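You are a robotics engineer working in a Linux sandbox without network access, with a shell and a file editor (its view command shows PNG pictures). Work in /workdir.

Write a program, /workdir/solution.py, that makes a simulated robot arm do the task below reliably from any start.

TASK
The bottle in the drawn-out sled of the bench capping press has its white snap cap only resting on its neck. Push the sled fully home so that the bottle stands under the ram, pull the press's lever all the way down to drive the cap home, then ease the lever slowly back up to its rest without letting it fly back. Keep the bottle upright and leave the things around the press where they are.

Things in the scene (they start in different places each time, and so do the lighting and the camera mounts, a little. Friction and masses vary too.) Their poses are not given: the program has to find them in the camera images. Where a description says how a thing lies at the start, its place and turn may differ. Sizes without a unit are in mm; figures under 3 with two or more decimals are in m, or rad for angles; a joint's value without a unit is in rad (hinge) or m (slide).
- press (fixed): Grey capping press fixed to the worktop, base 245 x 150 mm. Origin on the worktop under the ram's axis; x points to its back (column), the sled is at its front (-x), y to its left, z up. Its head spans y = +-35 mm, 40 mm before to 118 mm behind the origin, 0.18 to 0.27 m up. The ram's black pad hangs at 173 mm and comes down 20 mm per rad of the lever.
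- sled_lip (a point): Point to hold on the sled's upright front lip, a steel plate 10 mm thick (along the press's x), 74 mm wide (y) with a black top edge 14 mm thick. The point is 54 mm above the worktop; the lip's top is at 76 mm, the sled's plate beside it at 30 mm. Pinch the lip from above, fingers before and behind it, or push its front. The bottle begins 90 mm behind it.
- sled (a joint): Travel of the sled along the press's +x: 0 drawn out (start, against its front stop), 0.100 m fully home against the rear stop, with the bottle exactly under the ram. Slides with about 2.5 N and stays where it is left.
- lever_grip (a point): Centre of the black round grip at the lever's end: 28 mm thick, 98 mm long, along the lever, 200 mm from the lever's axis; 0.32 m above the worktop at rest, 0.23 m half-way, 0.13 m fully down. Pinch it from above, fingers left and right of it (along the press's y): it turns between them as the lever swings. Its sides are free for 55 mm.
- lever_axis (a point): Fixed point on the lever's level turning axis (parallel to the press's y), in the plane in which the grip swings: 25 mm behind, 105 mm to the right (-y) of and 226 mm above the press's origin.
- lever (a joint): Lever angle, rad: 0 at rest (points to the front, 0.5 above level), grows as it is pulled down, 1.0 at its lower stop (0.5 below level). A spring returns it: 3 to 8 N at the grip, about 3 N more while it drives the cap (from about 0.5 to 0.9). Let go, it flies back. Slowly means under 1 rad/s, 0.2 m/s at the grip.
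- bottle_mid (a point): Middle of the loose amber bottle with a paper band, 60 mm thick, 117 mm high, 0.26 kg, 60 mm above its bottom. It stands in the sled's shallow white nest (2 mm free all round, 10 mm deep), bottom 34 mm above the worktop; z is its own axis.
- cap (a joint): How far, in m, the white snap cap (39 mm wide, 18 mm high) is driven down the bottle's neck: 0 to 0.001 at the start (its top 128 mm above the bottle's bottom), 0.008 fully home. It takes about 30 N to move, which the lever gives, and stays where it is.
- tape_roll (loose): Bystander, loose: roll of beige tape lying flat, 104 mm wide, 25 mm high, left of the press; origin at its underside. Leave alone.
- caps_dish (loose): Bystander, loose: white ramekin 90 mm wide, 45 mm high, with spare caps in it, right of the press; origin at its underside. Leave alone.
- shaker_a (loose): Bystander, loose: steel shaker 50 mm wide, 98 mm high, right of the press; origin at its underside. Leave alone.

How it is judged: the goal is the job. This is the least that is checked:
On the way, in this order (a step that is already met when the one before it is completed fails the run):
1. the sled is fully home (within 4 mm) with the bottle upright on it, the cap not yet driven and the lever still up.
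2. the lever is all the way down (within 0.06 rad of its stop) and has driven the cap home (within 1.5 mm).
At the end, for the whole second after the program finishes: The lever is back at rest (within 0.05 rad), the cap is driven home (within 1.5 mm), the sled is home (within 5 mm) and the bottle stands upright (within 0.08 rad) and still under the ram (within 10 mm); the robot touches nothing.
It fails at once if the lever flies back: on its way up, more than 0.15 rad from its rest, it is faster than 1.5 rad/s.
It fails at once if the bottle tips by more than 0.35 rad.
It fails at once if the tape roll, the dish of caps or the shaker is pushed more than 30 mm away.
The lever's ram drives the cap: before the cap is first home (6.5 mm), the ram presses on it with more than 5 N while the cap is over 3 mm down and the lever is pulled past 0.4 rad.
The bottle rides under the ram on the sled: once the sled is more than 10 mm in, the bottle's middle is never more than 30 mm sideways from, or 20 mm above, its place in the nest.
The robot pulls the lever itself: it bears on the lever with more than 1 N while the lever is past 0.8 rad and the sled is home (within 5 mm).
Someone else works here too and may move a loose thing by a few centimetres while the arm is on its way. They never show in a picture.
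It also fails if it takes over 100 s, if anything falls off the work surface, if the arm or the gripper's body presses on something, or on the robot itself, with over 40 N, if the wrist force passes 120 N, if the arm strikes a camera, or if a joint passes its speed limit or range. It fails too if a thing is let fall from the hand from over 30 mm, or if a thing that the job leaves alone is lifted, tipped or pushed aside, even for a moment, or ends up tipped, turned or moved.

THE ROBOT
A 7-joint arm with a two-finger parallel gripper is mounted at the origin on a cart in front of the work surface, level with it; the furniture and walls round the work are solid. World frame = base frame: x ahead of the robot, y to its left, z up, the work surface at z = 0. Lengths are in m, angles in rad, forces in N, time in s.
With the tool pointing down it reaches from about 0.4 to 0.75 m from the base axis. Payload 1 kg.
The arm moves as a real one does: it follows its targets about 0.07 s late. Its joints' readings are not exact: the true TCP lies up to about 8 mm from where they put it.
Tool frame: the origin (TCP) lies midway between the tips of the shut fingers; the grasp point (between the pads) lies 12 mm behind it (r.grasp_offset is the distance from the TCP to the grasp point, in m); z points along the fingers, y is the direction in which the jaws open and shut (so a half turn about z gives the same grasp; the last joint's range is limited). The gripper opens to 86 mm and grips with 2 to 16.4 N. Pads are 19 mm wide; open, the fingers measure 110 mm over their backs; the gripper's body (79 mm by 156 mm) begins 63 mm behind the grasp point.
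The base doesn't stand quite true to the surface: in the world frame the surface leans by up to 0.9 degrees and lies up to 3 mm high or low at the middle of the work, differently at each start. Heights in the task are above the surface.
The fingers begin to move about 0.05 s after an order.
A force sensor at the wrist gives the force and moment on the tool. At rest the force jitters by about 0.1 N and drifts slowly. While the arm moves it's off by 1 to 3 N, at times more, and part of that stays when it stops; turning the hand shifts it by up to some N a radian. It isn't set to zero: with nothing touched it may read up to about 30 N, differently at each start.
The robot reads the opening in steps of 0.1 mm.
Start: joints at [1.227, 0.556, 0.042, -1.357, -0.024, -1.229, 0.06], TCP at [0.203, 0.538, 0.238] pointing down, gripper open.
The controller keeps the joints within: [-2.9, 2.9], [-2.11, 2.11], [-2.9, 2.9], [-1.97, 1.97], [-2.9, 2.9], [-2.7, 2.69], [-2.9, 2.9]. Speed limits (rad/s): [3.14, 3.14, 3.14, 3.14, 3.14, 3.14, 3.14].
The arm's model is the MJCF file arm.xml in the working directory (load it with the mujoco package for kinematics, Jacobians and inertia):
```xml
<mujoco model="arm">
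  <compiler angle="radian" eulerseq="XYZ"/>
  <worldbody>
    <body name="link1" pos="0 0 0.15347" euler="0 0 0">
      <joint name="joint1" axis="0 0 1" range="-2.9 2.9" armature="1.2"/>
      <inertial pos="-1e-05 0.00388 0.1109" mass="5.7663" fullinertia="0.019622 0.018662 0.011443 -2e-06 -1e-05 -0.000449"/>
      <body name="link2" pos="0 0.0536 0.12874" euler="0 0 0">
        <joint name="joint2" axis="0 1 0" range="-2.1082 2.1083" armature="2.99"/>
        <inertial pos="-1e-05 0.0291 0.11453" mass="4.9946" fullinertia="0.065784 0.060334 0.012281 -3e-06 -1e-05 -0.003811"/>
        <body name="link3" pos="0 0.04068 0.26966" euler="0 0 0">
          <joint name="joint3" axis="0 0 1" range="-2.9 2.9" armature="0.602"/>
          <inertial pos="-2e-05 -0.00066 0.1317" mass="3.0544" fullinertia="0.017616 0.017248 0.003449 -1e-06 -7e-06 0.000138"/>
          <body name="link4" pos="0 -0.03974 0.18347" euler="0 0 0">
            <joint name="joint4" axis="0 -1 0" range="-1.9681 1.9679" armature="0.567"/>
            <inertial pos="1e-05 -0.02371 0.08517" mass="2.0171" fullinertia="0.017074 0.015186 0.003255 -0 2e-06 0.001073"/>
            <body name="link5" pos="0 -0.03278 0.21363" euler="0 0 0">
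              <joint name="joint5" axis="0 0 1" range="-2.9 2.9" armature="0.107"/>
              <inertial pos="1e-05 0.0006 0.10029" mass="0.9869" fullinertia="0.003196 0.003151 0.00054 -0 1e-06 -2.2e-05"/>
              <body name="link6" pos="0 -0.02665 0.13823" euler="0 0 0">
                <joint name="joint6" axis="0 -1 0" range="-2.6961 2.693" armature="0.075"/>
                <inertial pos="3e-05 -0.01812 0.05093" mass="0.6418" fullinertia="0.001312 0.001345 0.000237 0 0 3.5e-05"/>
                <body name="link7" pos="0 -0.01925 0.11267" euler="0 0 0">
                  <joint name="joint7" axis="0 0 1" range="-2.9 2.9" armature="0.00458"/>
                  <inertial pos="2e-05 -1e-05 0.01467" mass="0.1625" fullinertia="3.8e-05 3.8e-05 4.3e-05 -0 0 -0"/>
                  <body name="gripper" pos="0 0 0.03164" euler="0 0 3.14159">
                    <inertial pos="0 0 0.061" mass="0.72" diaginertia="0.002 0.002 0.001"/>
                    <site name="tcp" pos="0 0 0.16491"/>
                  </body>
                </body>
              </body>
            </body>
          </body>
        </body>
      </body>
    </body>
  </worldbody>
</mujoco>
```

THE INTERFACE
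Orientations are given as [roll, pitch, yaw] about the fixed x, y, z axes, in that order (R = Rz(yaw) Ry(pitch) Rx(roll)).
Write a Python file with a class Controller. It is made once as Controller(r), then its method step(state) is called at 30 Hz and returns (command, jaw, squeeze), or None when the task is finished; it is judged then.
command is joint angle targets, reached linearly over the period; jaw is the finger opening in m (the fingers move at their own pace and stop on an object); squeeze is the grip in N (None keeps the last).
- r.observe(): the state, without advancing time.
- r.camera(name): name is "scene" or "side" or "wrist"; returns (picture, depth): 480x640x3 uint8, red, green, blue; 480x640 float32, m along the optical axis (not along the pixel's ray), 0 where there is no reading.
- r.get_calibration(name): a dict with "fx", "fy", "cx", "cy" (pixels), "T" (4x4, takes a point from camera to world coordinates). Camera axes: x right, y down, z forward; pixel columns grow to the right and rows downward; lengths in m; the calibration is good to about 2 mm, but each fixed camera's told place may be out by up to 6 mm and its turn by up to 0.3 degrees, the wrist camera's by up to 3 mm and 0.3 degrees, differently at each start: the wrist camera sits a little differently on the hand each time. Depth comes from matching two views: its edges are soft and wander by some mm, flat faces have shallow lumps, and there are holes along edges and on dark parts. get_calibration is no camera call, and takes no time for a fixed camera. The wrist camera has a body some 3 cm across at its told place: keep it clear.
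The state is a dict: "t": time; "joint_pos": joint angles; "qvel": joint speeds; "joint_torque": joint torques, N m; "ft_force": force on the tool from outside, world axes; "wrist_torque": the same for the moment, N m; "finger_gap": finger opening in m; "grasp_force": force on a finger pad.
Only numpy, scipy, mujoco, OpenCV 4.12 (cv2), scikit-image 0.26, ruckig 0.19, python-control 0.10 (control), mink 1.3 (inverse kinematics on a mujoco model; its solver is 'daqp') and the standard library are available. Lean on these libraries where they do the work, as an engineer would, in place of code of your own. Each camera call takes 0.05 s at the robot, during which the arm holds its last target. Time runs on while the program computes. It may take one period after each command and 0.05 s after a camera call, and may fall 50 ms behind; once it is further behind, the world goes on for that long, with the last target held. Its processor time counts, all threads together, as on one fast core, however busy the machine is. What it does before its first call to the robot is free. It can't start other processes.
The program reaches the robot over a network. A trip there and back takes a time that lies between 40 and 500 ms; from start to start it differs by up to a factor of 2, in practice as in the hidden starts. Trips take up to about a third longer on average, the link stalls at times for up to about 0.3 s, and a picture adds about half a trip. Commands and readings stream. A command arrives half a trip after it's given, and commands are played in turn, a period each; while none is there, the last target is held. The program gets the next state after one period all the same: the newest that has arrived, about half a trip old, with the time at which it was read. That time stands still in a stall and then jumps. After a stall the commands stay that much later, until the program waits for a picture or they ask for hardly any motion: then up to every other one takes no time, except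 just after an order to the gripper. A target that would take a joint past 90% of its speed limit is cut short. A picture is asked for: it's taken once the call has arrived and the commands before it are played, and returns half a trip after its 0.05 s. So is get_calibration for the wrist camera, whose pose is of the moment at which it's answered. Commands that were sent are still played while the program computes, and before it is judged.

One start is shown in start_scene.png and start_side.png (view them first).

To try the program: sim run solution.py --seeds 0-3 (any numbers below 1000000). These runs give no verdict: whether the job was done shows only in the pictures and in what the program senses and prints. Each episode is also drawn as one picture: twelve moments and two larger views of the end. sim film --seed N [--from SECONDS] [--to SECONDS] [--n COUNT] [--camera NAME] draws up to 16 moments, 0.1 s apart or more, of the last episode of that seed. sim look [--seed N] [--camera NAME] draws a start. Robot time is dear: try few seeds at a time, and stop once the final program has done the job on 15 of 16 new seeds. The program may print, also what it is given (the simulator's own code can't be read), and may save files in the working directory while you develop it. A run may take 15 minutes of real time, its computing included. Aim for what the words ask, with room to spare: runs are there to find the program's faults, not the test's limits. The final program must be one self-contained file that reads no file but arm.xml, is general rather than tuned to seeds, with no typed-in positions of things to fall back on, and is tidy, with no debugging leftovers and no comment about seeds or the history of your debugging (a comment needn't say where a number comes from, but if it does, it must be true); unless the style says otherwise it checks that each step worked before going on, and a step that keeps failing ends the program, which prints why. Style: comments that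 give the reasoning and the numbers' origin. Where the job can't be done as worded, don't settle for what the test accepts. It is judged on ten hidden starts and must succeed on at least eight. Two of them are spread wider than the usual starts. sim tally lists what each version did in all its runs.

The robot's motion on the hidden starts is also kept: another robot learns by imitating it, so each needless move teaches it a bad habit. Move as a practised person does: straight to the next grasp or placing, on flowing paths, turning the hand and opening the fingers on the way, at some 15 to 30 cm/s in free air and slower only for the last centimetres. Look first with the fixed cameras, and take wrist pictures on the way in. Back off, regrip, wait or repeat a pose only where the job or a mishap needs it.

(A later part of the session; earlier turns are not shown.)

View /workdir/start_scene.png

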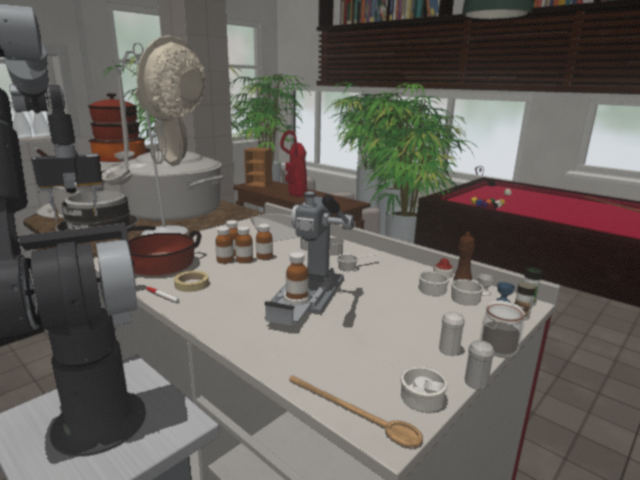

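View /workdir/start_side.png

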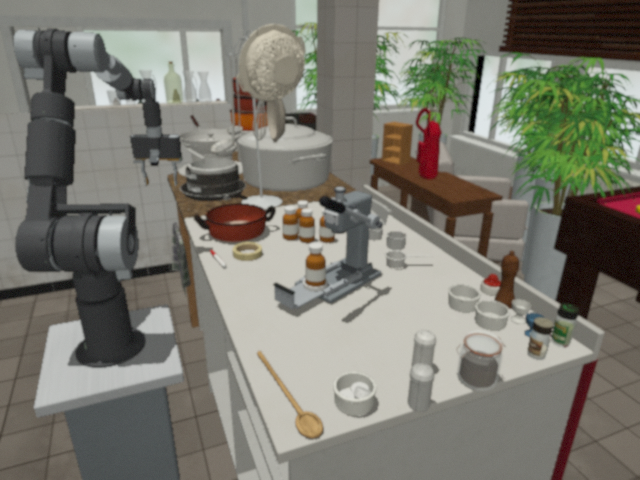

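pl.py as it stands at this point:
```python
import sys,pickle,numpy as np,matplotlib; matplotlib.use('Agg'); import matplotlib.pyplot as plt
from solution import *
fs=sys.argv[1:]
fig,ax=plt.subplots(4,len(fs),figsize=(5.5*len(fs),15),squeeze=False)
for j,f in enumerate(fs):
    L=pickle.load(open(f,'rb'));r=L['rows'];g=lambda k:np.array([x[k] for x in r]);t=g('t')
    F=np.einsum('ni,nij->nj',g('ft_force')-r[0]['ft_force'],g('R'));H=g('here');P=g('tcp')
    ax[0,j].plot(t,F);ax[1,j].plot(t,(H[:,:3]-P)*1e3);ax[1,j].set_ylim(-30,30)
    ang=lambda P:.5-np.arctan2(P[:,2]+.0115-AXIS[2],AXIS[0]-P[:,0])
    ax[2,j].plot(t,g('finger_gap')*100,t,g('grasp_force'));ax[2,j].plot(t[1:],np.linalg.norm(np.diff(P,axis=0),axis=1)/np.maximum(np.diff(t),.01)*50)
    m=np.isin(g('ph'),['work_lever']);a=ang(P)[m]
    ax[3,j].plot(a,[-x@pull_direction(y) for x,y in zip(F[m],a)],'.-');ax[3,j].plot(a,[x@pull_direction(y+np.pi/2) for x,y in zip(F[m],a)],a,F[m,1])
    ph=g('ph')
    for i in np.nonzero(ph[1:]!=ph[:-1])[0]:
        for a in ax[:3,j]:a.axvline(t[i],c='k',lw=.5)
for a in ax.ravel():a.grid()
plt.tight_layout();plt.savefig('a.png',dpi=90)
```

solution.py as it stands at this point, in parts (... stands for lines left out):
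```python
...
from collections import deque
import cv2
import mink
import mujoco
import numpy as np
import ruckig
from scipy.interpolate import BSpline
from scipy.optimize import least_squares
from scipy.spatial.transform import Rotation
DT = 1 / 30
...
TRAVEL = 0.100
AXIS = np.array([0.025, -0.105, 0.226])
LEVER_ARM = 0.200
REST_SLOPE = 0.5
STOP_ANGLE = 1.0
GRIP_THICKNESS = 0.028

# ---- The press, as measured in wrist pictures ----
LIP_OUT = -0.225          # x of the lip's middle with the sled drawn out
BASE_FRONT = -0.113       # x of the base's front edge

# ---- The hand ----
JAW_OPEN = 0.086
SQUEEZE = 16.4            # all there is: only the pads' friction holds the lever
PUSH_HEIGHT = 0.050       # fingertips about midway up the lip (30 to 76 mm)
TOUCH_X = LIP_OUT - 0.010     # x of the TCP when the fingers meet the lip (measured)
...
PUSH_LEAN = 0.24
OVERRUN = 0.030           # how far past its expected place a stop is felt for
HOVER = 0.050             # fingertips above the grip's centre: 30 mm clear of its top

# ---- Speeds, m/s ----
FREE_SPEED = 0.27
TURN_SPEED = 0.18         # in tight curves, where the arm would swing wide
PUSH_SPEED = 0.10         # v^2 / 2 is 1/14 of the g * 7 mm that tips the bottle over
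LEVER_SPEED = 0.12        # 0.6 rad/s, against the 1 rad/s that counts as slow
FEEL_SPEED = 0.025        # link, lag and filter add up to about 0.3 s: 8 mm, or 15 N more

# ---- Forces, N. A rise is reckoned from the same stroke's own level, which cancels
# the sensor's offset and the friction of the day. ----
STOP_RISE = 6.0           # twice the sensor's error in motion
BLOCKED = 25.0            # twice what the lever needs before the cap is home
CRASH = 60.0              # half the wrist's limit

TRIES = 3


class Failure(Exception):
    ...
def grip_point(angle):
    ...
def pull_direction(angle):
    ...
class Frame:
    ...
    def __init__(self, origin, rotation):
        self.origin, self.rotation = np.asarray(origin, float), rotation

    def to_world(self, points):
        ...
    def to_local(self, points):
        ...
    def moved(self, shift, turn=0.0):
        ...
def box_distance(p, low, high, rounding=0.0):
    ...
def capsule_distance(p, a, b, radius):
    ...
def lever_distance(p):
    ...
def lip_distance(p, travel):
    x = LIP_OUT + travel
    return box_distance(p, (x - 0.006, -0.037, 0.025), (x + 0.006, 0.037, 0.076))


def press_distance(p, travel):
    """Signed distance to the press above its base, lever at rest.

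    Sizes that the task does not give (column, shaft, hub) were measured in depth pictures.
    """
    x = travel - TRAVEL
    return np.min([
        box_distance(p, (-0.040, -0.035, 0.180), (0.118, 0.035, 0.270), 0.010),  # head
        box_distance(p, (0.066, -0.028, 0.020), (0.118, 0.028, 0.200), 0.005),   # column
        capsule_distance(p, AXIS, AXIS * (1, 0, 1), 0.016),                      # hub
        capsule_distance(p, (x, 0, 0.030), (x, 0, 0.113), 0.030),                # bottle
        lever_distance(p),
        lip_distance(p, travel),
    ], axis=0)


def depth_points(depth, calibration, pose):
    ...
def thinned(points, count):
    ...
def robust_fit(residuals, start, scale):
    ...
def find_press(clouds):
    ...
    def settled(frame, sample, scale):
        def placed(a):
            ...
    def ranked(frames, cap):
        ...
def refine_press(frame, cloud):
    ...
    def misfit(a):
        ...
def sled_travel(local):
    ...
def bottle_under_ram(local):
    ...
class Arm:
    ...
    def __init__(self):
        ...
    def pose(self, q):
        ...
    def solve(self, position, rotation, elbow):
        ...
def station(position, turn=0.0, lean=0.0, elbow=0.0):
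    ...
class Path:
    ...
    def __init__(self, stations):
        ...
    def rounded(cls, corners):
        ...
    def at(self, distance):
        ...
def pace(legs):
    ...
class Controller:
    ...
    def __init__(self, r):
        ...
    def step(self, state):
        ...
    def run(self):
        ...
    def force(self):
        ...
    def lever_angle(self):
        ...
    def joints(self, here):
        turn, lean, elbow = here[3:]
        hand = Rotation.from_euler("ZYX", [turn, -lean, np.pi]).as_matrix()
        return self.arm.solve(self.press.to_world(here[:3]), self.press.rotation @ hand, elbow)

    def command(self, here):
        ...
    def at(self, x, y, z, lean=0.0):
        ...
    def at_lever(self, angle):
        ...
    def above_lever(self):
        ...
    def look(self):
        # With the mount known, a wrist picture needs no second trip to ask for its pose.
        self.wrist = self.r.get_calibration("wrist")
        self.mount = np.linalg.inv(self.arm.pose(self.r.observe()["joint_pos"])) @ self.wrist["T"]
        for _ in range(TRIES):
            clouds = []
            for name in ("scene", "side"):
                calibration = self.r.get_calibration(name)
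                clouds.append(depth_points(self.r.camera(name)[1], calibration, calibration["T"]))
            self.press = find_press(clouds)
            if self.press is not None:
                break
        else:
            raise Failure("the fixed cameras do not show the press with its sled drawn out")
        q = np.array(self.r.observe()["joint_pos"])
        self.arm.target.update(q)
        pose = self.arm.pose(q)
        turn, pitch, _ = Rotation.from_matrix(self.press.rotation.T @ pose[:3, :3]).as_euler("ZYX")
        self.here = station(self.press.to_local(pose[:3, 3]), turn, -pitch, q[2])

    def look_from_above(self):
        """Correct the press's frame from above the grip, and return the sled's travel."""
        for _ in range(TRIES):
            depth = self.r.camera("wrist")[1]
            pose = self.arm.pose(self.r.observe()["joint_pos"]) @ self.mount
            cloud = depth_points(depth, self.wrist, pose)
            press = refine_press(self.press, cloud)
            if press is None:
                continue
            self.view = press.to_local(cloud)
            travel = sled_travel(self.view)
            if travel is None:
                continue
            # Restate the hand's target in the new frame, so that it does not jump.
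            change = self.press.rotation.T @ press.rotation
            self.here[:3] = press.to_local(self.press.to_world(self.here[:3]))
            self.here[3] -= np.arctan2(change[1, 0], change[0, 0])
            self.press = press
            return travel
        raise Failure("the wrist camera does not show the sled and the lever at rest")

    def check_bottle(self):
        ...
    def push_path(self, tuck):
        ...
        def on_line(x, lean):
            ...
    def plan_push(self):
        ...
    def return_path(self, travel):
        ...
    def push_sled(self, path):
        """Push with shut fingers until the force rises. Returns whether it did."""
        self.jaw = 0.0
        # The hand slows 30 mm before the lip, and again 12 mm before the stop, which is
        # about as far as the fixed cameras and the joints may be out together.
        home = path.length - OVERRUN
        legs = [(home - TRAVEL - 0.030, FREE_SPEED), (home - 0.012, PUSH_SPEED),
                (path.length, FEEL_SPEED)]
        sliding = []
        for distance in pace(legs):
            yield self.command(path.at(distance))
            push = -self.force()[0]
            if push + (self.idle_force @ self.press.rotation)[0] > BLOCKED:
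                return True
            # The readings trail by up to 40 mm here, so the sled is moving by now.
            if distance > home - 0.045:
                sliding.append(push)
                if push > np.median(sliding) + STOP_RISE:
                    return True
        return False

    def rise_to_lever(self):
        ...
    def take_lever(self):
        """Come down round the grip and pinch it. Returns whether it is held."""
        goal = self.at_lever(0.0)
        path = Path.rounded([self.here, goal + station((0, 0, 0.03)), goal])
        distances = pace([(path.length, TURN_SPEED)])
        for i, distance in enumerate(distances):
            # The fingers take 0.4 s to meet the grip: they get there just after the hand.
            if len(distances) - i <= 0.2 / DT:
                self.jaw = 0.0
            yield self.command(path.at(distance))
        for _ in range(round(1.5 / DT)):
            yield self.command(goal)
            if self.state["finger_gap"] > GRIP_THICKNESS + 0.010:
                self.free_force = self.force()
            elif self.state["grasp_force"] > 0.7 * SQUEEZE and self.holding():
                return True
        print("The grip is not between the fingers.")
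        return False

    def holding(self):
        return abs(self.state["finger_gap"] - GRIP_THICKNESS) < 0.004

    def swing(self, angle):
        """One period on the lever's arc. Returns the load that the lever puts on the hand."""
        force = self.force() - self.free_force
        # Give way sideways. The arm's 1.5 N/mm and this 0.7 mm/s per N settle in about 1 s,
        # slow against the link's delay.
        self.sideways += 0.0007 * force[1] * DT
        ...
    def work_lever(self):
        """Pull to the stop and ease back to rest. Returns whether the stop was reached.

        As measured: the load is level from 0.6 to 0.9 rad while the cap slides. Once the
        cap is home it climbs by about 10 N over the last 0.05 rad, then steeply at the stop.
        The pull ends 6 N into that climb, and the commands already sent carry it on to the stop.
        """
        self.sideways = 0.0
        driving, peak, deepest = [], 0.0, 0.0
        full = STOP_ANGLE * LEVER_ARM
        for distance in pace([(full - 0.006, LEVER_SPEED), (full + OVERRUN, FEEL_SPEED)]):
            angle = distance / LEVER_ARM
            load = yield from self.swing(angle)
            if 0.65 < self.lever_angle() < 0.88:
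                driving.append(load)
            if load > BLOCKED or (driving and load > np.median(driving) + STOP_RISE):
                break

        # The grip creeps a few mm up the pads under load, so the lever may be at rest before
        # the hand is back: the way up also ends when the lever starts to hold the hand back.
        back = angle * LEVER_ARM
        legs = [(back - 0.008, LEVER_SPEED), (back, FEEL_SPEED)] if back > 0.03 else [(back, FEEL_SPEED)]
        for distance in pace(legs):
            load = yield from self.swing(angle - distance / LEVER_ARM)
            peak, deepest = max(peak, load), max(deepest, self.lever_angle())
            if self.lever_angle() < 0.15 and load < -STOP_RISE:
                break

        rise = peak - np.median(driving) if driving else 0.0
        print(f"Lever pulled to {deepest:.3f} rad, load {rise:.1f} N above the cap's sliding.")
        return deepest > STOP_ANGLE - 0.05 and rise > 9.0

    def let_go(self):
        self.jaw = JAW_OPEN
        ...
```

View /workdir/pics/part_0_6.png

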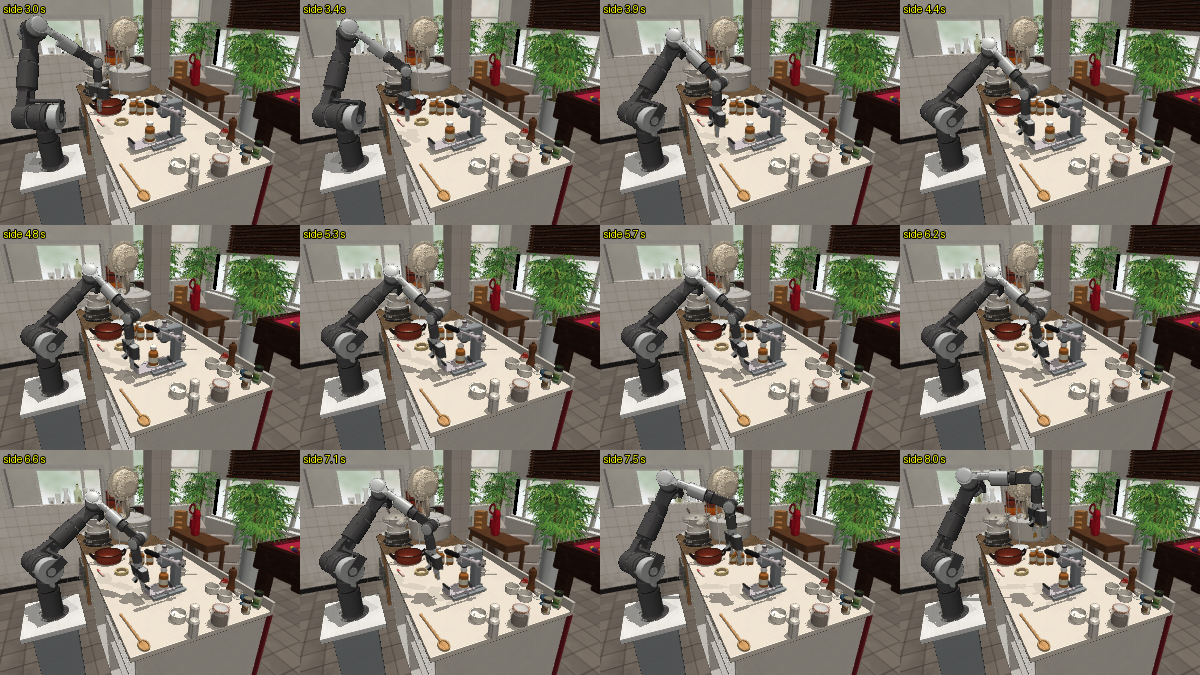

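```bash
cd /workdir; python - <<'E'
s=open('solution.py').read()
def rep(a,b):
    global s
    assert s.count(a)==1,a
    s=s.replace(a,b)
rep("BASE_FRONT = -0.113 ","BASE_FRONT = -0.1125")
rep("FEEL_SPEED = 0.025        # link, lag and filter add up to about 0.3 s: 8 mm, or 15 N more",
"""# Link, lag and filter add up to about 0.3 s, so the target runs 5 to 8 mm past a stop.
SLED_FEEL_SPEED = 0.018
LEVER_FEEL_SPEED = 0.025  # the last 9 mm of the pull are sprung""")
rep("""        self.origin, self.rotation = np.asarray(origin, float), rotation
""","""        self.origin, self.rotation = np.asarray(origin, float), rotation
        self.heading = np.arctan2(rotation[1, 0], rotation[0, 0])
""")
rep("""[turn, -lean, np.pi]).as_matrix()
        return self.arm.solve(self.press.to_world(here[:3]), self.press.rotation @ hand, elbow)""","""[self.press.heading + turn, -lean, np.pi]).as_matrix()
        return self.arm.solve(self.press.to_world(here[:3]), hand, elbow)""")
rep("""        turn, pitch, _ = Rotation.from_matrix(self.press.rotation.T @ pose[:3, :3]).as_euler("ZYX")
        self.here = station(self.press.to_local(pose[:3, 3]), turn, -pitch, q[2])""","""        yaw, pitch, _ = Rotation.from_matrix(pose[:3, :3]).as_euler("ZYX")
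        self.here = station(self.press.to_local(pose[:3, 3]), yaw - self.press.heading,
                            -pitch, q[2])""")
rep("            change = self.press.rotation.T @ press.rotation\n","")
rep("self.here[3] -= np.arctan2(change[1, 0], change[0, 0])","self.here[3] += self.press.heading - press.heading")
rep("""        home = path.length - OVERRUN
        legs = [(home - TRAVEL - 0.030, FREE_SPEED), (home - 0.012, PUSH_SPEED),
                (path.length, FEEL_SPEED)]""","""        home = path.length - OVERRUN
        near = home - TRAVEL - 0.030
        legs = [(near, FREE_SPEED), (home - 0.010, PUSH_SPEED), (path.length, SLED_FEEL_SPEED)]""")
rep("again 12 mm before","again 10 mm before")
rep("""            push = -self.force()[0]
            if push + (self.idle_force @ self.press.rotation)[0] > BLOCKED:
                return True
""","""            force = self.force() - self.idle_force @ self.press.rotation
            if np.linalg.norm(force) > BLOCKED:
                if distance < near:
                    raise Failure("something is in the way to the sled")
                return True
""")
rep("""                sliding.append(push)
                if push > np.median""","""                sliding.append(-force[0])
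                if sliding[-1] > np.median""")
rep("""        for _ in range(round(1.5 / DT)):""","""        self.free_force = self.force()
        for _ in range(round(1.5 / DT)):""")
rep("""            if self.state["finger_gap"] > GRIP_THICKNESS + 0.010:
                self.free_force = self.force()
            elif self.state["grasp_force"] > 0.7 * SQUEEZE and self.holding():""","""            slack = self.state["finger_gap"] - GRIP_THICKNESS
            if slack > 0.010:
                self.free_force = self.force()      # the sensor's zero, just before the touch
            elif abs(slack) < 0.004 and self.state["grasp_force"] > 0.7 * SQUEEZE:""")
rep("""    def holding(self):
        return abs(self.state["finger_gap"] - GRIP_THICKNESS) < 0.004

""","")
rep("(full + OVERRUN, FEEL_SPEED)]","(full + OVERRUN, LEVER_FEEL_SPEED)]")
a=s.index("        # The grip creeps a few"); b=s.index("        rise = peak")
s=s[:a]+'''        # Under load the grip creeps a few mm up the pads, so the lever is at rest before the
        # hand is back where it took hold: one full swing up from where it met the stop.
        # The deepest reading arrives in the first moments of the way up.
        back = angle * LEVER_ARM
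        for distance in pace([(back, LEVER_SPEED)]):
            rest = np.clip(deepest - STOP_ANGLE, 0.0, 0.08)
            load = yield from self.swing(angle + (rest - angle) * distance / back)
            peak, deepest = max(peak, load), max(deepest, self.lever_angle())

'''+s[b:]
rep("""        return deepest > STOP_ANGLE - 0.05 and rise > 9.0""","""        return deepest > STOP_ANGLE - 0.03 and rise > 9.0""")
open('solution.py','w').write(s)
E
cat > fault.py <<'E'

_D=Controller
class Controller(_D):
    n=0;m=0
    def push_sled(s,path):
        s.n+=1
        g=super().push_sled(path)
        if s.n>1: return (yield from g)
        for c in g:
            yield c
            if s.here[0]>TOUCH_X+.06 and s.here[2]<.06: return True
    def work_lever(s):
        global BLOCKED
        s.m+=1
        BLOCKED=9.0 if s.m==1 else 25.0
        return (yield from super().work_lever())
E
OMP_NUM_THREADS=1 python dry.py | cut -c1-200; mv logs/* old
cat solution.py dbg_tail.py > dbg.py; cat dbg.py fault.py > dbg2.py; sim run dbg2.py --seeds 2; sim run dbg.py --seeds 3,8; python pl.py logs/*
```

View /workdir/a.png

```text
(0.44, 0.08) 0 T25.9 el-0.80 {'body': 33, 'cam': 24, 'wrist': 69, 'l6': 53, 'fore': 53, 'tip': 39, 'fing': 42} v [0.59 0.54 0.78 0.78 1.   0.89 0.96] q4 -1.90 err 0.0 ms 18
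(0.45, -0.04) 0.56 T26.4 el-0.90 {'body': 33, 'cam': 24, 'wrist': 69, 'l6': 42, 'fore': 38, 'tip': 29, 'fing': 42} v [0.69 0.61 0.67 0.91 0.99 0.85 0.94] q4 -1.91 err 0.0 ms 22
(0.447, 0.22) -0.65 T25.4 el-0.40 {'body': 33, 'cam': 24, 'wrist': 69, 'l6': 52, 'fore': 51, 'tip': 47, 'fing': 42} v [0.39 0.38 0.55 0.63 0.34 0.82 0.88] q4 -1.80 err 0.0 ms 6
(0.43, -0.057) 0.12 T26.4 el-0.90 {'body': 33, 'cam': 20, 'wrist': 68, 'l6': 47, 'fore': 46, 'tip': 36, 'fing': 42} v [0.68 0.6  0.69 0.83 1.03 0.85 0.97] q4 -1.88 err 0.0 ms 31
(0.39, 0) 0 T26.1 el-1.00 {'body': 33, 'cam': 19, 'wrist': 68, 'l6': 48, 'fore': 48, 'tip': 37, 'fing': 42} v [0.7  0.65 0.87 0.75 1.14 0.83 1.09] q4 -1.90 err 0.0 ms 37
(0.4, -0.15) 0.8 T26.8 el-1.00 {'body': 33, 'cam': 19, 'wrist': 68, 'l6': 34, 'fore': 29, 'tip': 16, 'fing': 42} v [0.73 0.68 0.65 0.89 0.94 0.75 0.96] q4 -1.93 err 0.0 ms 36
(0.4, 0.3) -0.8 T25.2 el-0.40 {'body': 33, 'cam': 24, 'wrist': 69, 'l6': 48, 'fore': 40, 'tip': 48, 'fing': 42} v [0.32 0.39 0.7  0.57 0.45 0.75 1.55] q4 -1.90 err 0.0 ms 6
(0.4, 0.15) 0.8 T25.8 el-0.90 {'body': 33, 'cam': 24, 'wrist': 69, 'l6': 44, 'fore': 41, 'tip': 24, 'fing': 42} v [0.57 0.63 0.93 0.86 1.1  0.87 1.09] q4 -1.92 err 0.0 ms 22
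(0.45, -0.15) -0.6 T26.6 el-0.90 {'body': 33, 'cam': 22, 'wrist': 68, 'l6': 53, 'fore': 54, 'tip': 46, 'fing': 42} v [0.69 0.51 0.63 0.76 0.85 0.85 0.77] q4 -1.88 err 0.0 ms 27
(0.54, 0.1) 0.3 T26.1 el-0.40 {'body': 33, 'cam': 24, 'wrist': 69, 'l6': 54, 'fore': 54, 'tip': 39, 'fing': 42} v [0.48 0.46 0.37 1.03 0.52 1.   0.53] q4 -1.74 err 0.0 ms 6
(0.37, 0) -0.2 T26.1 el-1.00 {'body': 33, 'cam': 19, 'wrist': 68, 'l6': 50, 'fore': 50, 'tip': 41, 'fing': 42} v [0.76 0.67 0.9  0.71 1.22 0.83 1.19] q4 -1.94 err 0.1 ms 36
seed 2: ran (28.73 s, 0.15 s of it while the program computed)
  peaks (forces smoothed over 0.04 s; joint_speed as a share of its limit): {'wrist_N': 24.4, 'joint_speed': 0.28}
  printed:
    Sled 60.1 mm in, stop felt.
    Sled 99.2 mm in, stop felt.
    Lever pulled to 0.886 rad, load 2.1 N above the cap's sliding.
    Lever pulled to 1.019 rad, load 14.3 N above the cap's sliding.
    Done: lever back at rest, sled home, bottle under the ram.
    logs/20185188.pkl
seed 2 drawn, picture: /workdir/pics/film_15_2.png
1 run
seed 3: ran (17.18 s, 0.15 s of it while the program computed)
  peaks (forces smoothed over 0.04 s; joint_speed as a share of its limit): {'wrist_N': 24.62, 'joint_speed': 0.32}
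  printed:
    Sled 99.8 mm in, stop felt.
    Lever pulled to 1.028 rad, load 12.8 N above the cap's sliding.
    Done: lever back at rest, sled home, bottle under the ram.
    logs/20204910.pkl
seed 8: ran (18.09 s, 0.07 s of it while the program computed)
  peaks (forces smoothed over 0.04 s; joint_speed as a share of its limit): {'wrist_N': 35.66, 'joint_speed': 0.29}
  printed:
    Sled 99.5 mm in, stop felt.
    Lever pulled to 1.037 rad, load 19.0 N above the cap's sliding.
    Done: lever back at rest, sled home, bottle under the ram.
    logs/20207192.pkl
seed 3 drawn, picture: /workdir/pics/film_17_3.png
seed 8 drawn, picture: /workdir/pics/film_17_8.png
2 run
```

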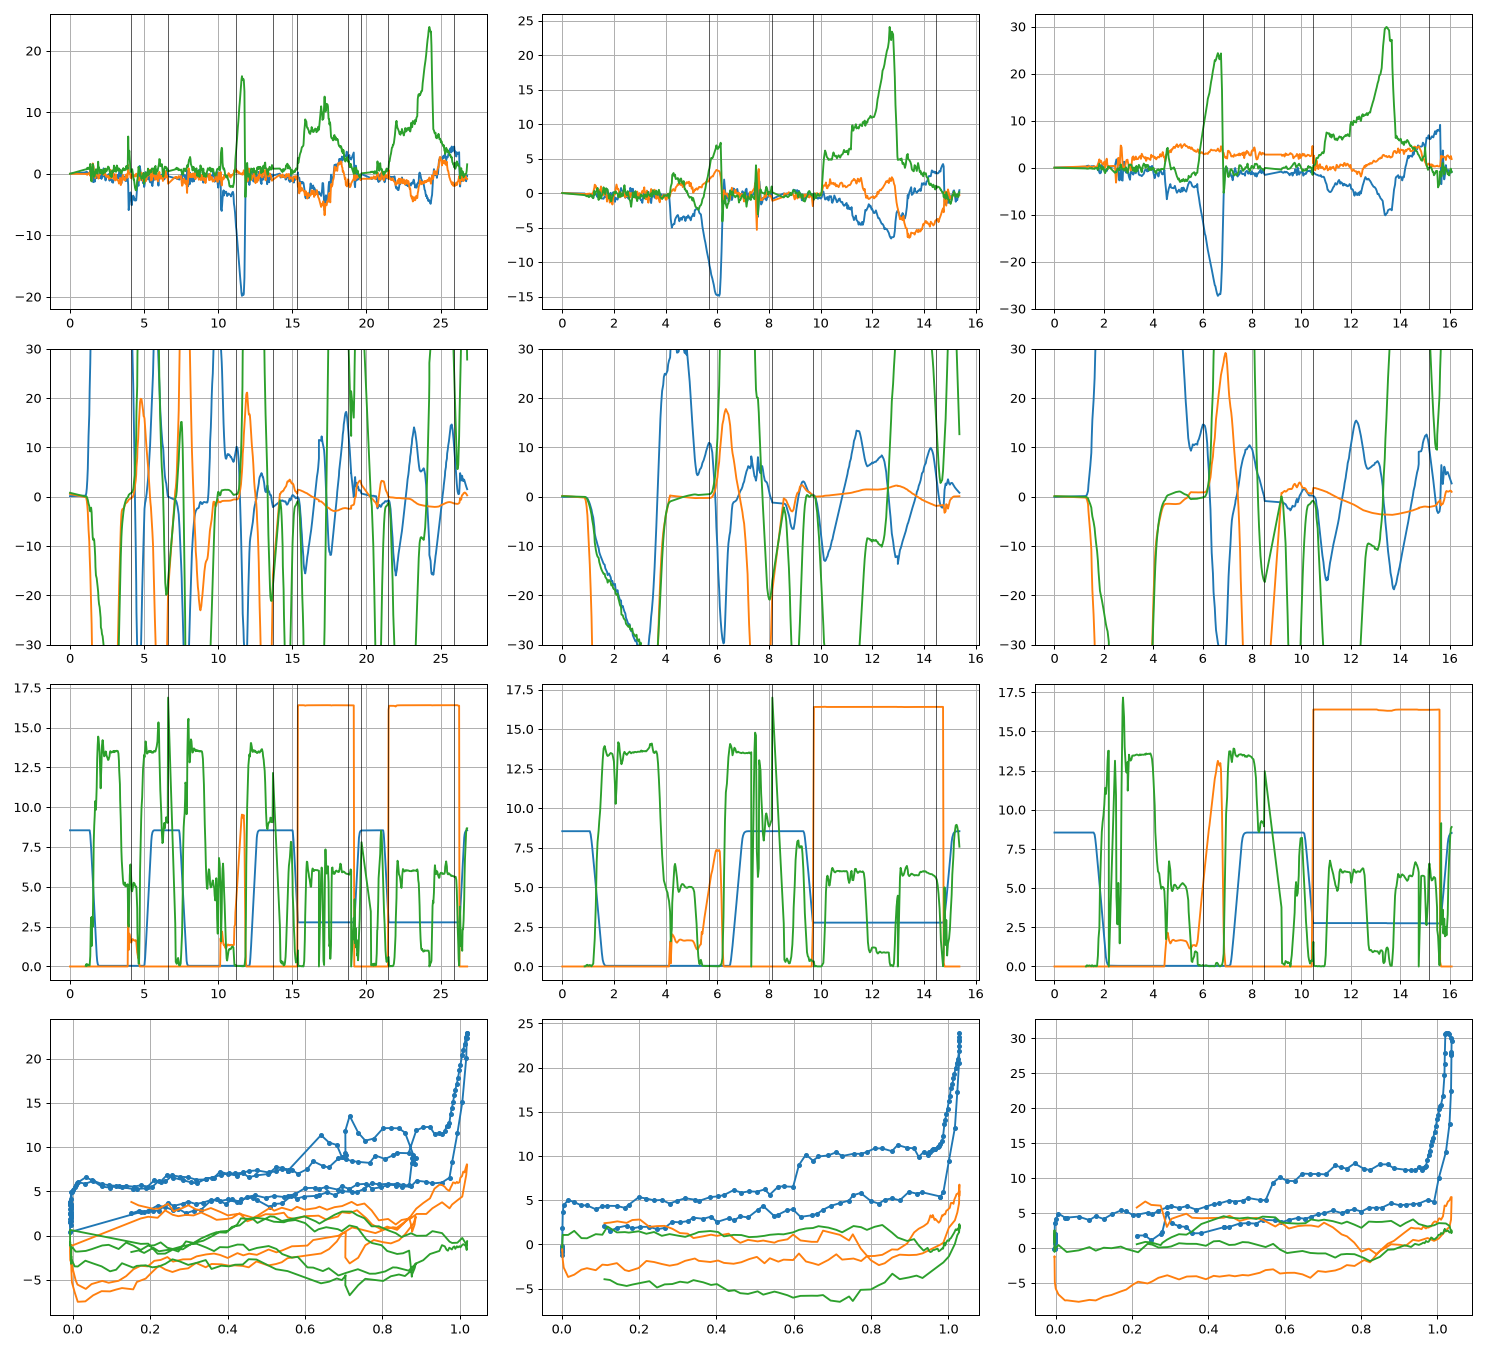

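```bash
cd /workdir; python - <<'E'
s=open('solution.py').read()
def rep(a,b):
    global s
    assert s.count(a)==1,a
    s=s.replace(a,b)
rep("STOP_RISE = 6.0           # twice the sensor's error in motion\n","SLED_RISE = 6.0           # twice the sensor's error in motion\nLEVER_RISE = 7.0          # most of the 10 N climb between the cap's seating and the stop\n")
rep("np.median(sliding) + STOP_RISE","np.median(sliding) + SLED_RISE")
rep("np.median(driving) + STOP_RISE","np.median(driving) + LEVER_RISE")
rep("The pull ends 6 N into that climb, and the commands already sent carry it on to the stop.","The pull ends late in that climb; the commands already sent carry it on to the stop.")
rep("were measured in depth pictures","are estimates from depth pictures")
rep("and the friction of the day","and the friction of this start")
open('solution.py','w').write(s)
E
sed -n 1,250p solution.py; awk 'length>100' solution.py; sim run solution.py --seeds 100-107
```

```text
"""Capping press: push the sled home, pull the lever to its stop, ease it back up.

The press is found by fitting a model of it to the fixed cameras' depth points.
That is good to about a centimetre, which is enough to push a 74 mm lip with
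shut fingers. One wrist picture, taken where the path turns down onto the lever,
checks the sled and places the grip relative to the hand. Both hard stops are
found by force, because neither the cameras nor the joints are exact enough.

Unless said otherwise, places are in the press's frame, in m.
"""
from collections import deque

import cv2
import mink
import mujoco
import numpy as np
import ruckig
from scipy.interpolate import BSpline
from scipy.optimize import least_squares
from scipy.spatial.transform import Rotation

DT = 1 / 30

# ---- The press, from the task's description ----
TRAVEL = 0.100
AXIS = np.array([0.025, -0.105, 0.226])
LEVER_ARM = 0.200
REST_SLOPE = 0.5
STOP_ANGLE = 1.0
GRIP_THICKNESS = 0.028

# ---- The press, as measured in wrist pictures ----
LIP_OUT = -0.225          # x of the lip's middle with the sled drawn out
BASE_FRONT = -0.1125      # x of the base's front edge

# ---- The hand ----
JAW_OPEN = 0.086
SQUEEZE = 16.4            # all there is: only the pads' friction holds the lever
PUSH_HEIGHT = 0.050       # fingertips about midway up the lip (30 to 76 mm)
TOUCH_X = LIP_OUT - 0.010     # x of the TCP when the fingers meet the lip (measured)
# The wrist camera stands 79 mm ahead of the TCP at the height of the press's head and
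# would touch it at the end of the push. Leaning the hand back gains about 30 mm.
PUSH_LEAN = 0.24
OVERRUN = 0.030           # how far past its expected place a stop is felt for
HOVER = 0.050             # fingertips above the grip's centre: 30 mm clear of its top

# ---- Speeds, m/s ----
FREE_SPEED = 0.27
TURN_SPEED = 0.18         # in tight curves, where the arm would swing wide
PUSH_SPEED = 0.10         # v^2 / 2 is 1/14 of the g * 7 mm that tips the bottle over
LEVER_SPEED = 0.12        # 0.6 rad/s, against the 1 rad/s that counts as slow
# Link, lag and filter add up to about 0.3 s, so the target runs 5 to 8 mm past a stop.
SLED_FEEL_SPEED = 0.018
LEVER_FEEL_SPEED = 0.025  # the last 9 mm of the pull are sprung

# ---- Forces, N. A rise is reckoned from the same stroke's own level, which cancels
# the sensor's offset and the friction of this start. ----
SLED_RISE = 6.0           # twice the sensor's error in motion
LEVER_RISE = 7.0          # most of the 10 N climb between the cap's seating and the stop
BLOCKED = 25.0            # twice what the lever needs before the cap is home
CRASH = 60.0              # half the wrist's limit

TRIES = 3


class Failure(Exception):
    """A step did not work and cannot be put right."""


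def grip_point(angle):
    slope = REST_SLOPE - angle
    return AXIS + LEVER_ARM * np.array([-np.cos(slope), 0.0, np.sin(slope)])


def pull_direction(angle):
    slope = REST_SLOPE - angle
    return np.array([-np.sin(slope), 0.0, -np.cos(slope)])


class Frame:
    """The press's pose in the world."""

    def __init__(self, origin, rotation):
        self.origin, self.rotation = np.asarray(origin, float), rotation
        self.heading = np.arctan2(rotation[1, 0], rotation[0, 0])

    def to_world(self, points):
        return points @ self.rotation.T + self.origin

    def to_local(self, points):
        return (points - self.origin) @ self.rotation

    def moved(self, shift, turn=0.0):
        c, s = np.cos(turn), np.sin(turn)
        spin = np.array([[c, -s, 0], [s, c, 0], [0, 0, 1]])
        return Frame(self.to_world(np.asarray(shift)), self.rotation @ spin)


# ---------------------------------------------------------------- perception

def box_distance(p, low, high, rounding=0.0):
    low, high = np.array(low), np.array(high)
    d = np.abs(p - (low + high) / 2) - (high - low) / 2 + rounding
    return np.linalg.norm(np.maximum(d, 0), axis=1) + np.minimum(d.max(1), 0) - rounding


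def capsule_distance(p, a, b, radius):
    a, along = np.array(a), np.subtract(b, a)
    share = np.clip((p - a) @ along / (along @ along), 0, 1)
    return np.linalg.norm(p - a - share[:, None] * along, axis=1) - radius


def lever_distance(p):
    centre = grip_point(0)
    half = (centre - AXIS) / LEVER_ARM * (0.098 - GRIP_THICKNESS) / 2
    return np.minimum(capsule_distance(p, centre - half, centre + half, GRIP_THICKNESS / 2),
                      capsule_distance(p, AXIS, centre, 0.007))


def lip_distance(p, travel):
    x = LIP_OUT + travel
    return box_distance(p, (x - 0.006, -0.037, 0.025), (x + 0.006, 0.037, 0.076))


def press_distance(p, travel):
    """Signed distance to the press above its base, lever at rest.

    Sizes that the task does not give (column, shaft, hub) are estimates from depth pictures.
    """
    x = travel - TRAVEL
    return np.min([
        box_distance(p, (-0.040, -0.035, 0.180), (0.118, 0.035, 0.270), 0.010),  # head
        box_distance(p, (0.066, -0.028, 0.020), (0.118, 0.028, 0.200), 0.005),   # column
        capsule_distance(p, AXIS, AXIS * (1, 0, 1), 0.016),                      # hub
        capsule_distance(p, (x, 0, 0.030), (x, 0, 0.113), 0.030),                # bottle
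        lever_distance(p),
        lip_distance(p, travel),
    ], axis=0)


def depth_points(depth, calibration, pose):
    """World points of a depth picture, without the soft edges that trail behind things."""
    window = np.ones((3, 3), np.uint8)
    nearest = cv2.erode(np.where(depth > 0, depth, np.float32(np.inf)), window)
    v, u = np.nonzero((depth > 0) & (cv2.dilate(depth, window) - nearest < 0.02 * depth))
    z = depth[v, u]
    points = np.column_stack([(u - calibration["cx"]) / calibration["fx"] * z,
                              (v - calibration["cy"]) / calibration["fy"] * z, z])
    return points @ pose[:3, :3].T + pose[:3, 3]


def thinned(points, count):
    return points[np.linspace(0, len(points) - 1, min(count, len(points))).astype(int)]


def robust_fit(residuals, start, scale):
    return least_squares(residuals, start, loss="cauchy", f_scale=scale,
                         xtol=1e-3, ftol=1e-3, max_nfev=15).x


def find_press(clouds):
    """The press's frame from the fixed cameras' clouds, or None if it is not there."""
    levelled, slopes = [], []
    for cloud in clouds:
        # The worktop within the arm's reach; this leaves out the hand at its start.
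        cloud = cloud[(np.abs(cloud[:, 0] - 0.65) < 0.32) & (np.abs(cloud[:, 1]) < 0.5)
                      & (np.abs(cloud[:, 2] - 0.17) < 0.21)]
        top = thinned(cloud[np.abs(cloud[:, 2]) < 0.025], 1500)
        if len(top) < 100:
            continue
        plane = robust_fit(lambda a: top[:, 2] - a[0] - top[:, :2] @ a[1:], np.zeros(3), 0.003)
        cloud[:, 2] -= plane[0] + cloud[:, :2] @ plane[1:]
        levelled.append(cloud[cloud[:, 2] > 0.045])
        slopes.append(plane[1:])
    if not levelled:
        return None
    points, slope = np.vstack(levelled), np.mean(slopes, axis=0)

    # The head is the densest cluster at its height.
    high = thinned(points[np.abs(points[:, 2] - 0.24) < 0.035, :2], 300)
    if len(high) < 30:
        return None
    close = np.linalg.norm(high[:, None] - high, axis=2) < 0.08
    head = np.append(high[close[close.sum(1).argmax()]].mean(0), 0.0)
    points = points[np.linalg.norm(points[:, :2] - head[:2], axis=1) < 0.32]

    # The worktop's told height (0, within 3 mm) beats the cameras'; its lean is theirs.
    points[:, 2] += (points[:, :2] - head[:2]) @ slope
    table = Frame(head, Rotation.from_rotvec([slope[1], -slope[0], 0]).as_matrix())

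    few, many = thinned(points, 200), thinned(points, 1200)

    def settled(frame, sample, scale):
        def placed(a):
            return frame.moved((a[0], a[1], 0), a[2])
        return placed(robust_fit(lambda a: press_distance(placed(a).to_local(sample), 0.0),
                                 np.zeros(3), scale))

    def ranked(frames, cap):
        distance = press_distance(np.vstack([f.to_local(few) for f in frames]), 0.0)
        misfit = np.minimum(np.abs(distance), cap).reshape(len(frames), -1).sum(1)
        return [frames[i] for i in np.argsort(misfit)]

    # The cluster's middle lies up to 6 cm from the origin, towards the lever's hub. A
    # single fit can lock on to the model's far faces, so several guesses are refined.
    guesses = [table.moved((0, 0, 0), turn).moved((x, y, 0))
               for turn in np.linspace(-np.pi, np.pi, 36, endpoint=False)
               for x in (-0.04, -0.02, 0.0) for y in (0.02, 0.04, 0.06)]
    fits = [settled(guess, few, 0.006) for guess in ranked(guesses, 0.02)[:5]]
    frame = settled(ranked(fits, 0.008)[0], many, 0.003)

    local = frame.to_local(points)
    local = local[(np.abs(local[:, 0] + 0.05) < 0.2) & (np.abs(local[:, 1] + 0.04) < 0.1)]
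    fitting = np.abs(press_distance(local, 0.0)) < 0.008
    return frame if fitting.sum() > 300 and fitting.mean() > 0.7 else None


def refine_press(frame, cloud):
    """The frame corrected by a wrist cloud taken above the grip; None if no lever is at rest."""
    local = frame.to_local(cloud)
    lever = thinned(local[(np.abs(local[:, 1] - AXIS[1]) < 0.04) & (local[:, 2] > 0.23)], 2000)
    lever = thinned(lever[lever_distance(lever) < 0.025], 800)
    top = local[(np.abs(local[:, 2]) < 0.018) & (np.abs(local[:, 0] + 0.17) < 0.04)
                & (np.abs(local[:, 1] + 0.05) < 0.12)]
    if len(lever) < 200 or len(top) < 200:
        return None
    # The worktop gives the height; the sloping lever then gives x, y and the heading.
    height = np.median(top[:, 2])
    unmoved = Frame(np.zeros(3), np.eye(3))

    def misfit(a):
        return lever_distance(unmoved.moved((a[0], a[1], height), a[2]).to_local(lever))

    a = robust_fit(misfit, robust_fit(misfit, np.zeros(3), 0.01), 0.002)
    if np.median(np.abs(misfit(a))) > 0.002 or abs(a[2]) > 0.1:
        return None
    return frame.moved((a[0], a[1], height), a[2])


def sled_travel(local):
    """From the lip's top and the base's front edge. Both lie at about the same depth, so
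    the camera's errors cancel. None if either is not seen."""
    x, y, z = local.T
    lip = x[(np.abs(y) < 0.03) & (np.abs(z - 0.076) < 0.008) & (x > LIP_OUT - 0.02)]
    base = x[(np.abs(y + 0.058) < 0.012) & (np.abs(z - 0.03) < 0.015) & (np.abs(x + 0.1) < 0.04)]
    if len(lip) < 20 or len(base) < 50:
        return None
    # The lip is the foremost 14 mm at its height; the bottle stands well behind it.
    lip = lip[lip < np.percentile(lip, 5) + 0.02]
    return np.mean(np.percentile(lip, (5, 95))) - LIP_OUT - (np.percentile(base, 2) - BASE_FRONT)
        order.max_velocity, order.target_position, order.target_velocity = [speed], [end], [handover]
seed 100: ran (17.12 s, 0.05 s of it while the program computed)
  peaks (forces smoothed over 0.04 s; joint_speed as a share of its limit): {'wrist_N': 31.29, 'joint_speed': 0.29}
  printed:
    Sled 98.9 mm in, stop felt.
    Lever pulled to 1.040 rad, load 19.6 N above the cap's sliding.
    Done: lever back at rest, sled home, bottle under the ram.
seed 101: ran (17.1 s, 0.05 s of it while the program computed)
  peaks (forces smoothed over 0.04 s; joint_speed as a share of its limit): {'wrist_N': 27.48, 'joint_speed': 0.31}
  printed:
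    Sled 100.6 mm in, stop felt.
    Lever pulled to 1.040 rad, load 15.8 N above the cap's sliding.
    Done: lever back at rest, sled home, bottle under the ram.
seed 102: ran (16.76 s, 0.06 s of it while the program computed)
  peaks (forces smoothed over 0.04 s; joint_speed as a share of its limit): {'wrist_N': 29.77, 'joint_speed': 0.28}
  printed:
    Sled 99.6 mm in, stop felt.
    Lever pulled to 1.022 rad, load 17.1 N above the cap's sliding.
    Done: lever back at rest, sled home, bottle under the ram.
seed 103: ran (18.3 s, 0.07 s of it while the program computed)
  peaks (forces smoothed over 0.04 s; joint_speed as a share of its limit): {'wrist_N': 33.45, 'joint_speed': 0.32}
  printed:
    Sled 100.4 mm in, stop felt.
    Lever pulled to 1.038 rad, load 22.0 N above the cap's sliding.
    Done: lever back at rest, sled home, bottle under the ram.
seed 104: ran (16.14 s)
  peaks (forces smoothed over 0.04 s; joint_speed as a share of its limit): {'wrist_N': 29.99, 'joint_speed': 0.29}
  printed:
    Sled 99.4 mm in, stop felt.
    Lever pulled to 1.025 rad, load 19.0 N above the cap's sliding.
    Done: lever back at rest, sled home, bottle under the ram.
seed 105: ran (16.92 s, 0.05 s of it while the program computed)
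  peaks (forces smoothed over 0.04 s; joint_speed as a share of its limit): {'wrist_N': 33.09, 'joint_speed': 0.29}
  printed:
    Sled 99.7 mm in, stop felt.
    Lever pulled to 1.049 rad, load 19.5 N above the cap's sliding.
    Done: lever back at rest, sled home, bottle under the ram.
seed 106: ran (17.87 s, 0.12 s of it while the program computed)
  peaks (forces smoothed over 0.04 s; joint_speed as a share of its limit): {'wrist_N': 32.42, 'joint_speed': 0.33}
  printed:
    Sled 98.6 mm in, stop felt.
    Lever pulled to 1.045 rad, load 17.5 N above the cap's sliding.
    Done: lever back at rest, sled home, bottle under the ram.
seed 107: ran (18.18 s, 0.05 s of it while the program computed)
  peaks (forces smoothed over 0.04 s; joint_speed as a share of its limit): {'wrist_N': 35.92, 'joint_speed': 0.32}
  printed:
    Sled 99.3 mm in, stop felt.
    Lever pulled to 1.052 rad, load 20.2 N above the cap's sliding.
    Done: lever back at rest, sled home, bottle under the ram.
seed 100 drawn, picture: /workdir/pics/film_25_100.png
seed 101 drawn, picture: /workdir/pics/film_25_101.png
seed 102 drawn, picture: /workdir/pics/film_25_102.png
seed 103 drawn, picture: /workdir/pics/film_25_103.png
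seed 104 drawn, picture: /workdir/pics/film_25_104.png
seed 105 drawn, picture: /workdir/pics/film_25_105.png
seed 106 drawn, picture: /workdir/pics/film_25_106.png
seed 107 drawn, picture: /workdir/pics/film_25_107.png
8 run
```

```bash
cd /workdir; cat > p.py <<'E'
import pickle,glob,numpy as np,matplotlib; matplotlib.use('Agg'); import matplotlib.pyplot as plt
from solution import *
L=pickle.load(open('logs/20207192.pkl','rb'));n,(im,d),st,_=[p for p in L['pics'] if p[0]=='wrist'][0];k=L['wrist']
v,u=np.nonzero((d>0)&(d<.165));z=d[v,u];P=np.c_[(u-k['cx'])/k['fx']*z,(v-k['cy'])/k['fy']*z,z]@L['mount'][:3,:3].T+L['mount'][:3,3]
fig,ax=plt.subplots(2,2,figsize=(16,12));ax=ax.ravel();C=np.clip(im[v,u]/255*1.8,0,1)
ax[0].scatter(P[:,1],-P[:,2],c=C,s=3);m=P[:,1]>0;ax[1].scatter(P[m,0],-P[m,2],c=C[m],s=3)
for a in ax[:2]:a.set_aspect(1);a.grid();a.set_ylim(-.01,.08)
for f in glob.glob('logs/*')+glob.glob('old/2006*'):
    r=[x for x in pickle.load(open(f,'rb'))['rows'] if x['ph']=='work_lever'];ax[2].plot([x['finger_gap'] for x in r]);ax[3].plot([x['grasp_force'] for x in r])
plt.tight_layout();plt.savefig('a.png',dpi=80)
E
python p.py; sim film --seed 107 --from 10 --to 17 --n 12 --camera wrist
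```

View /workdir/a.png

```text
picture: /workdir/pics/part_1_107.png
```

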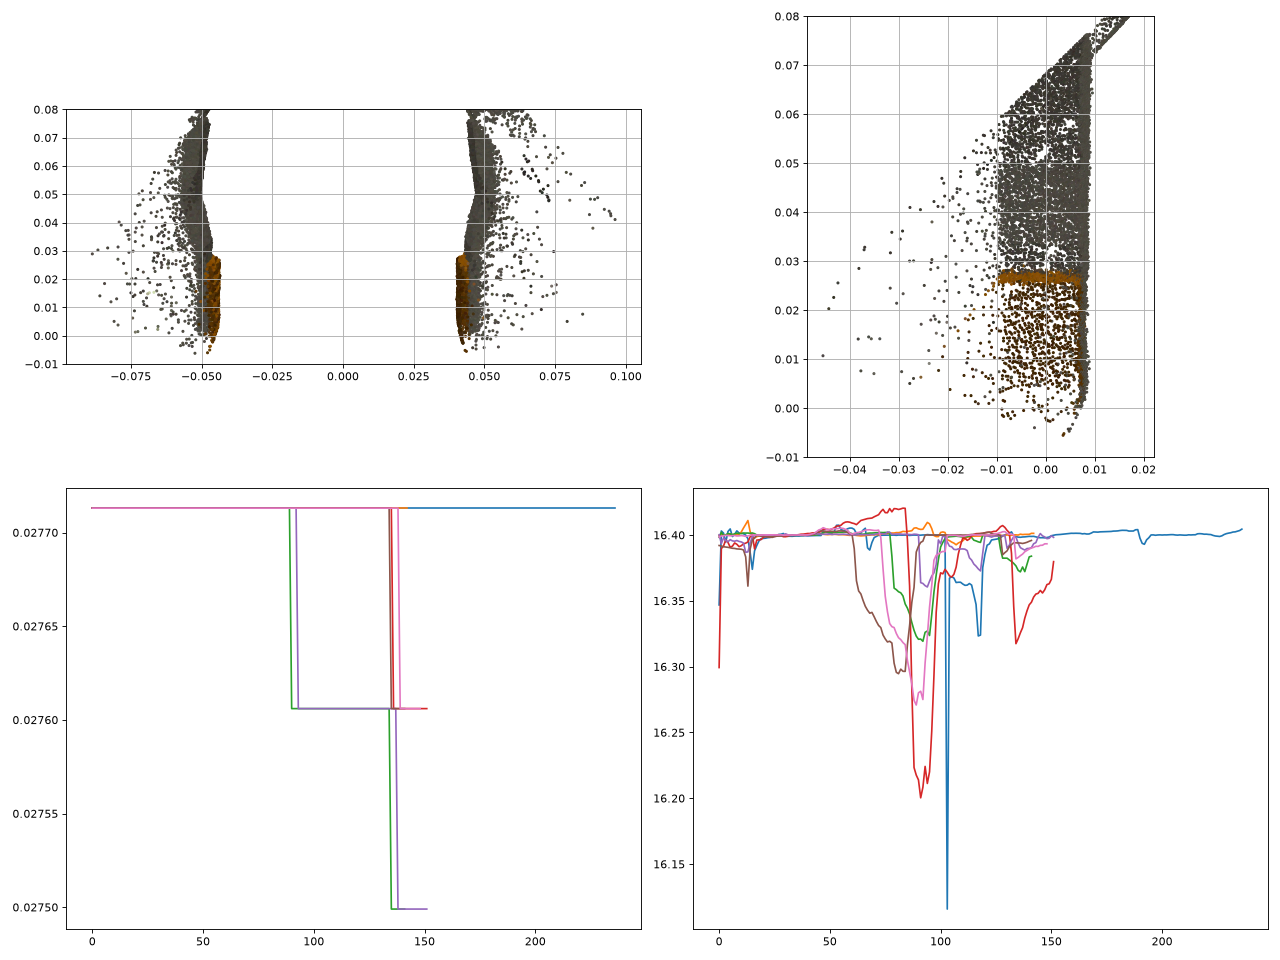

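View /workdir/pics/part_1_107.png

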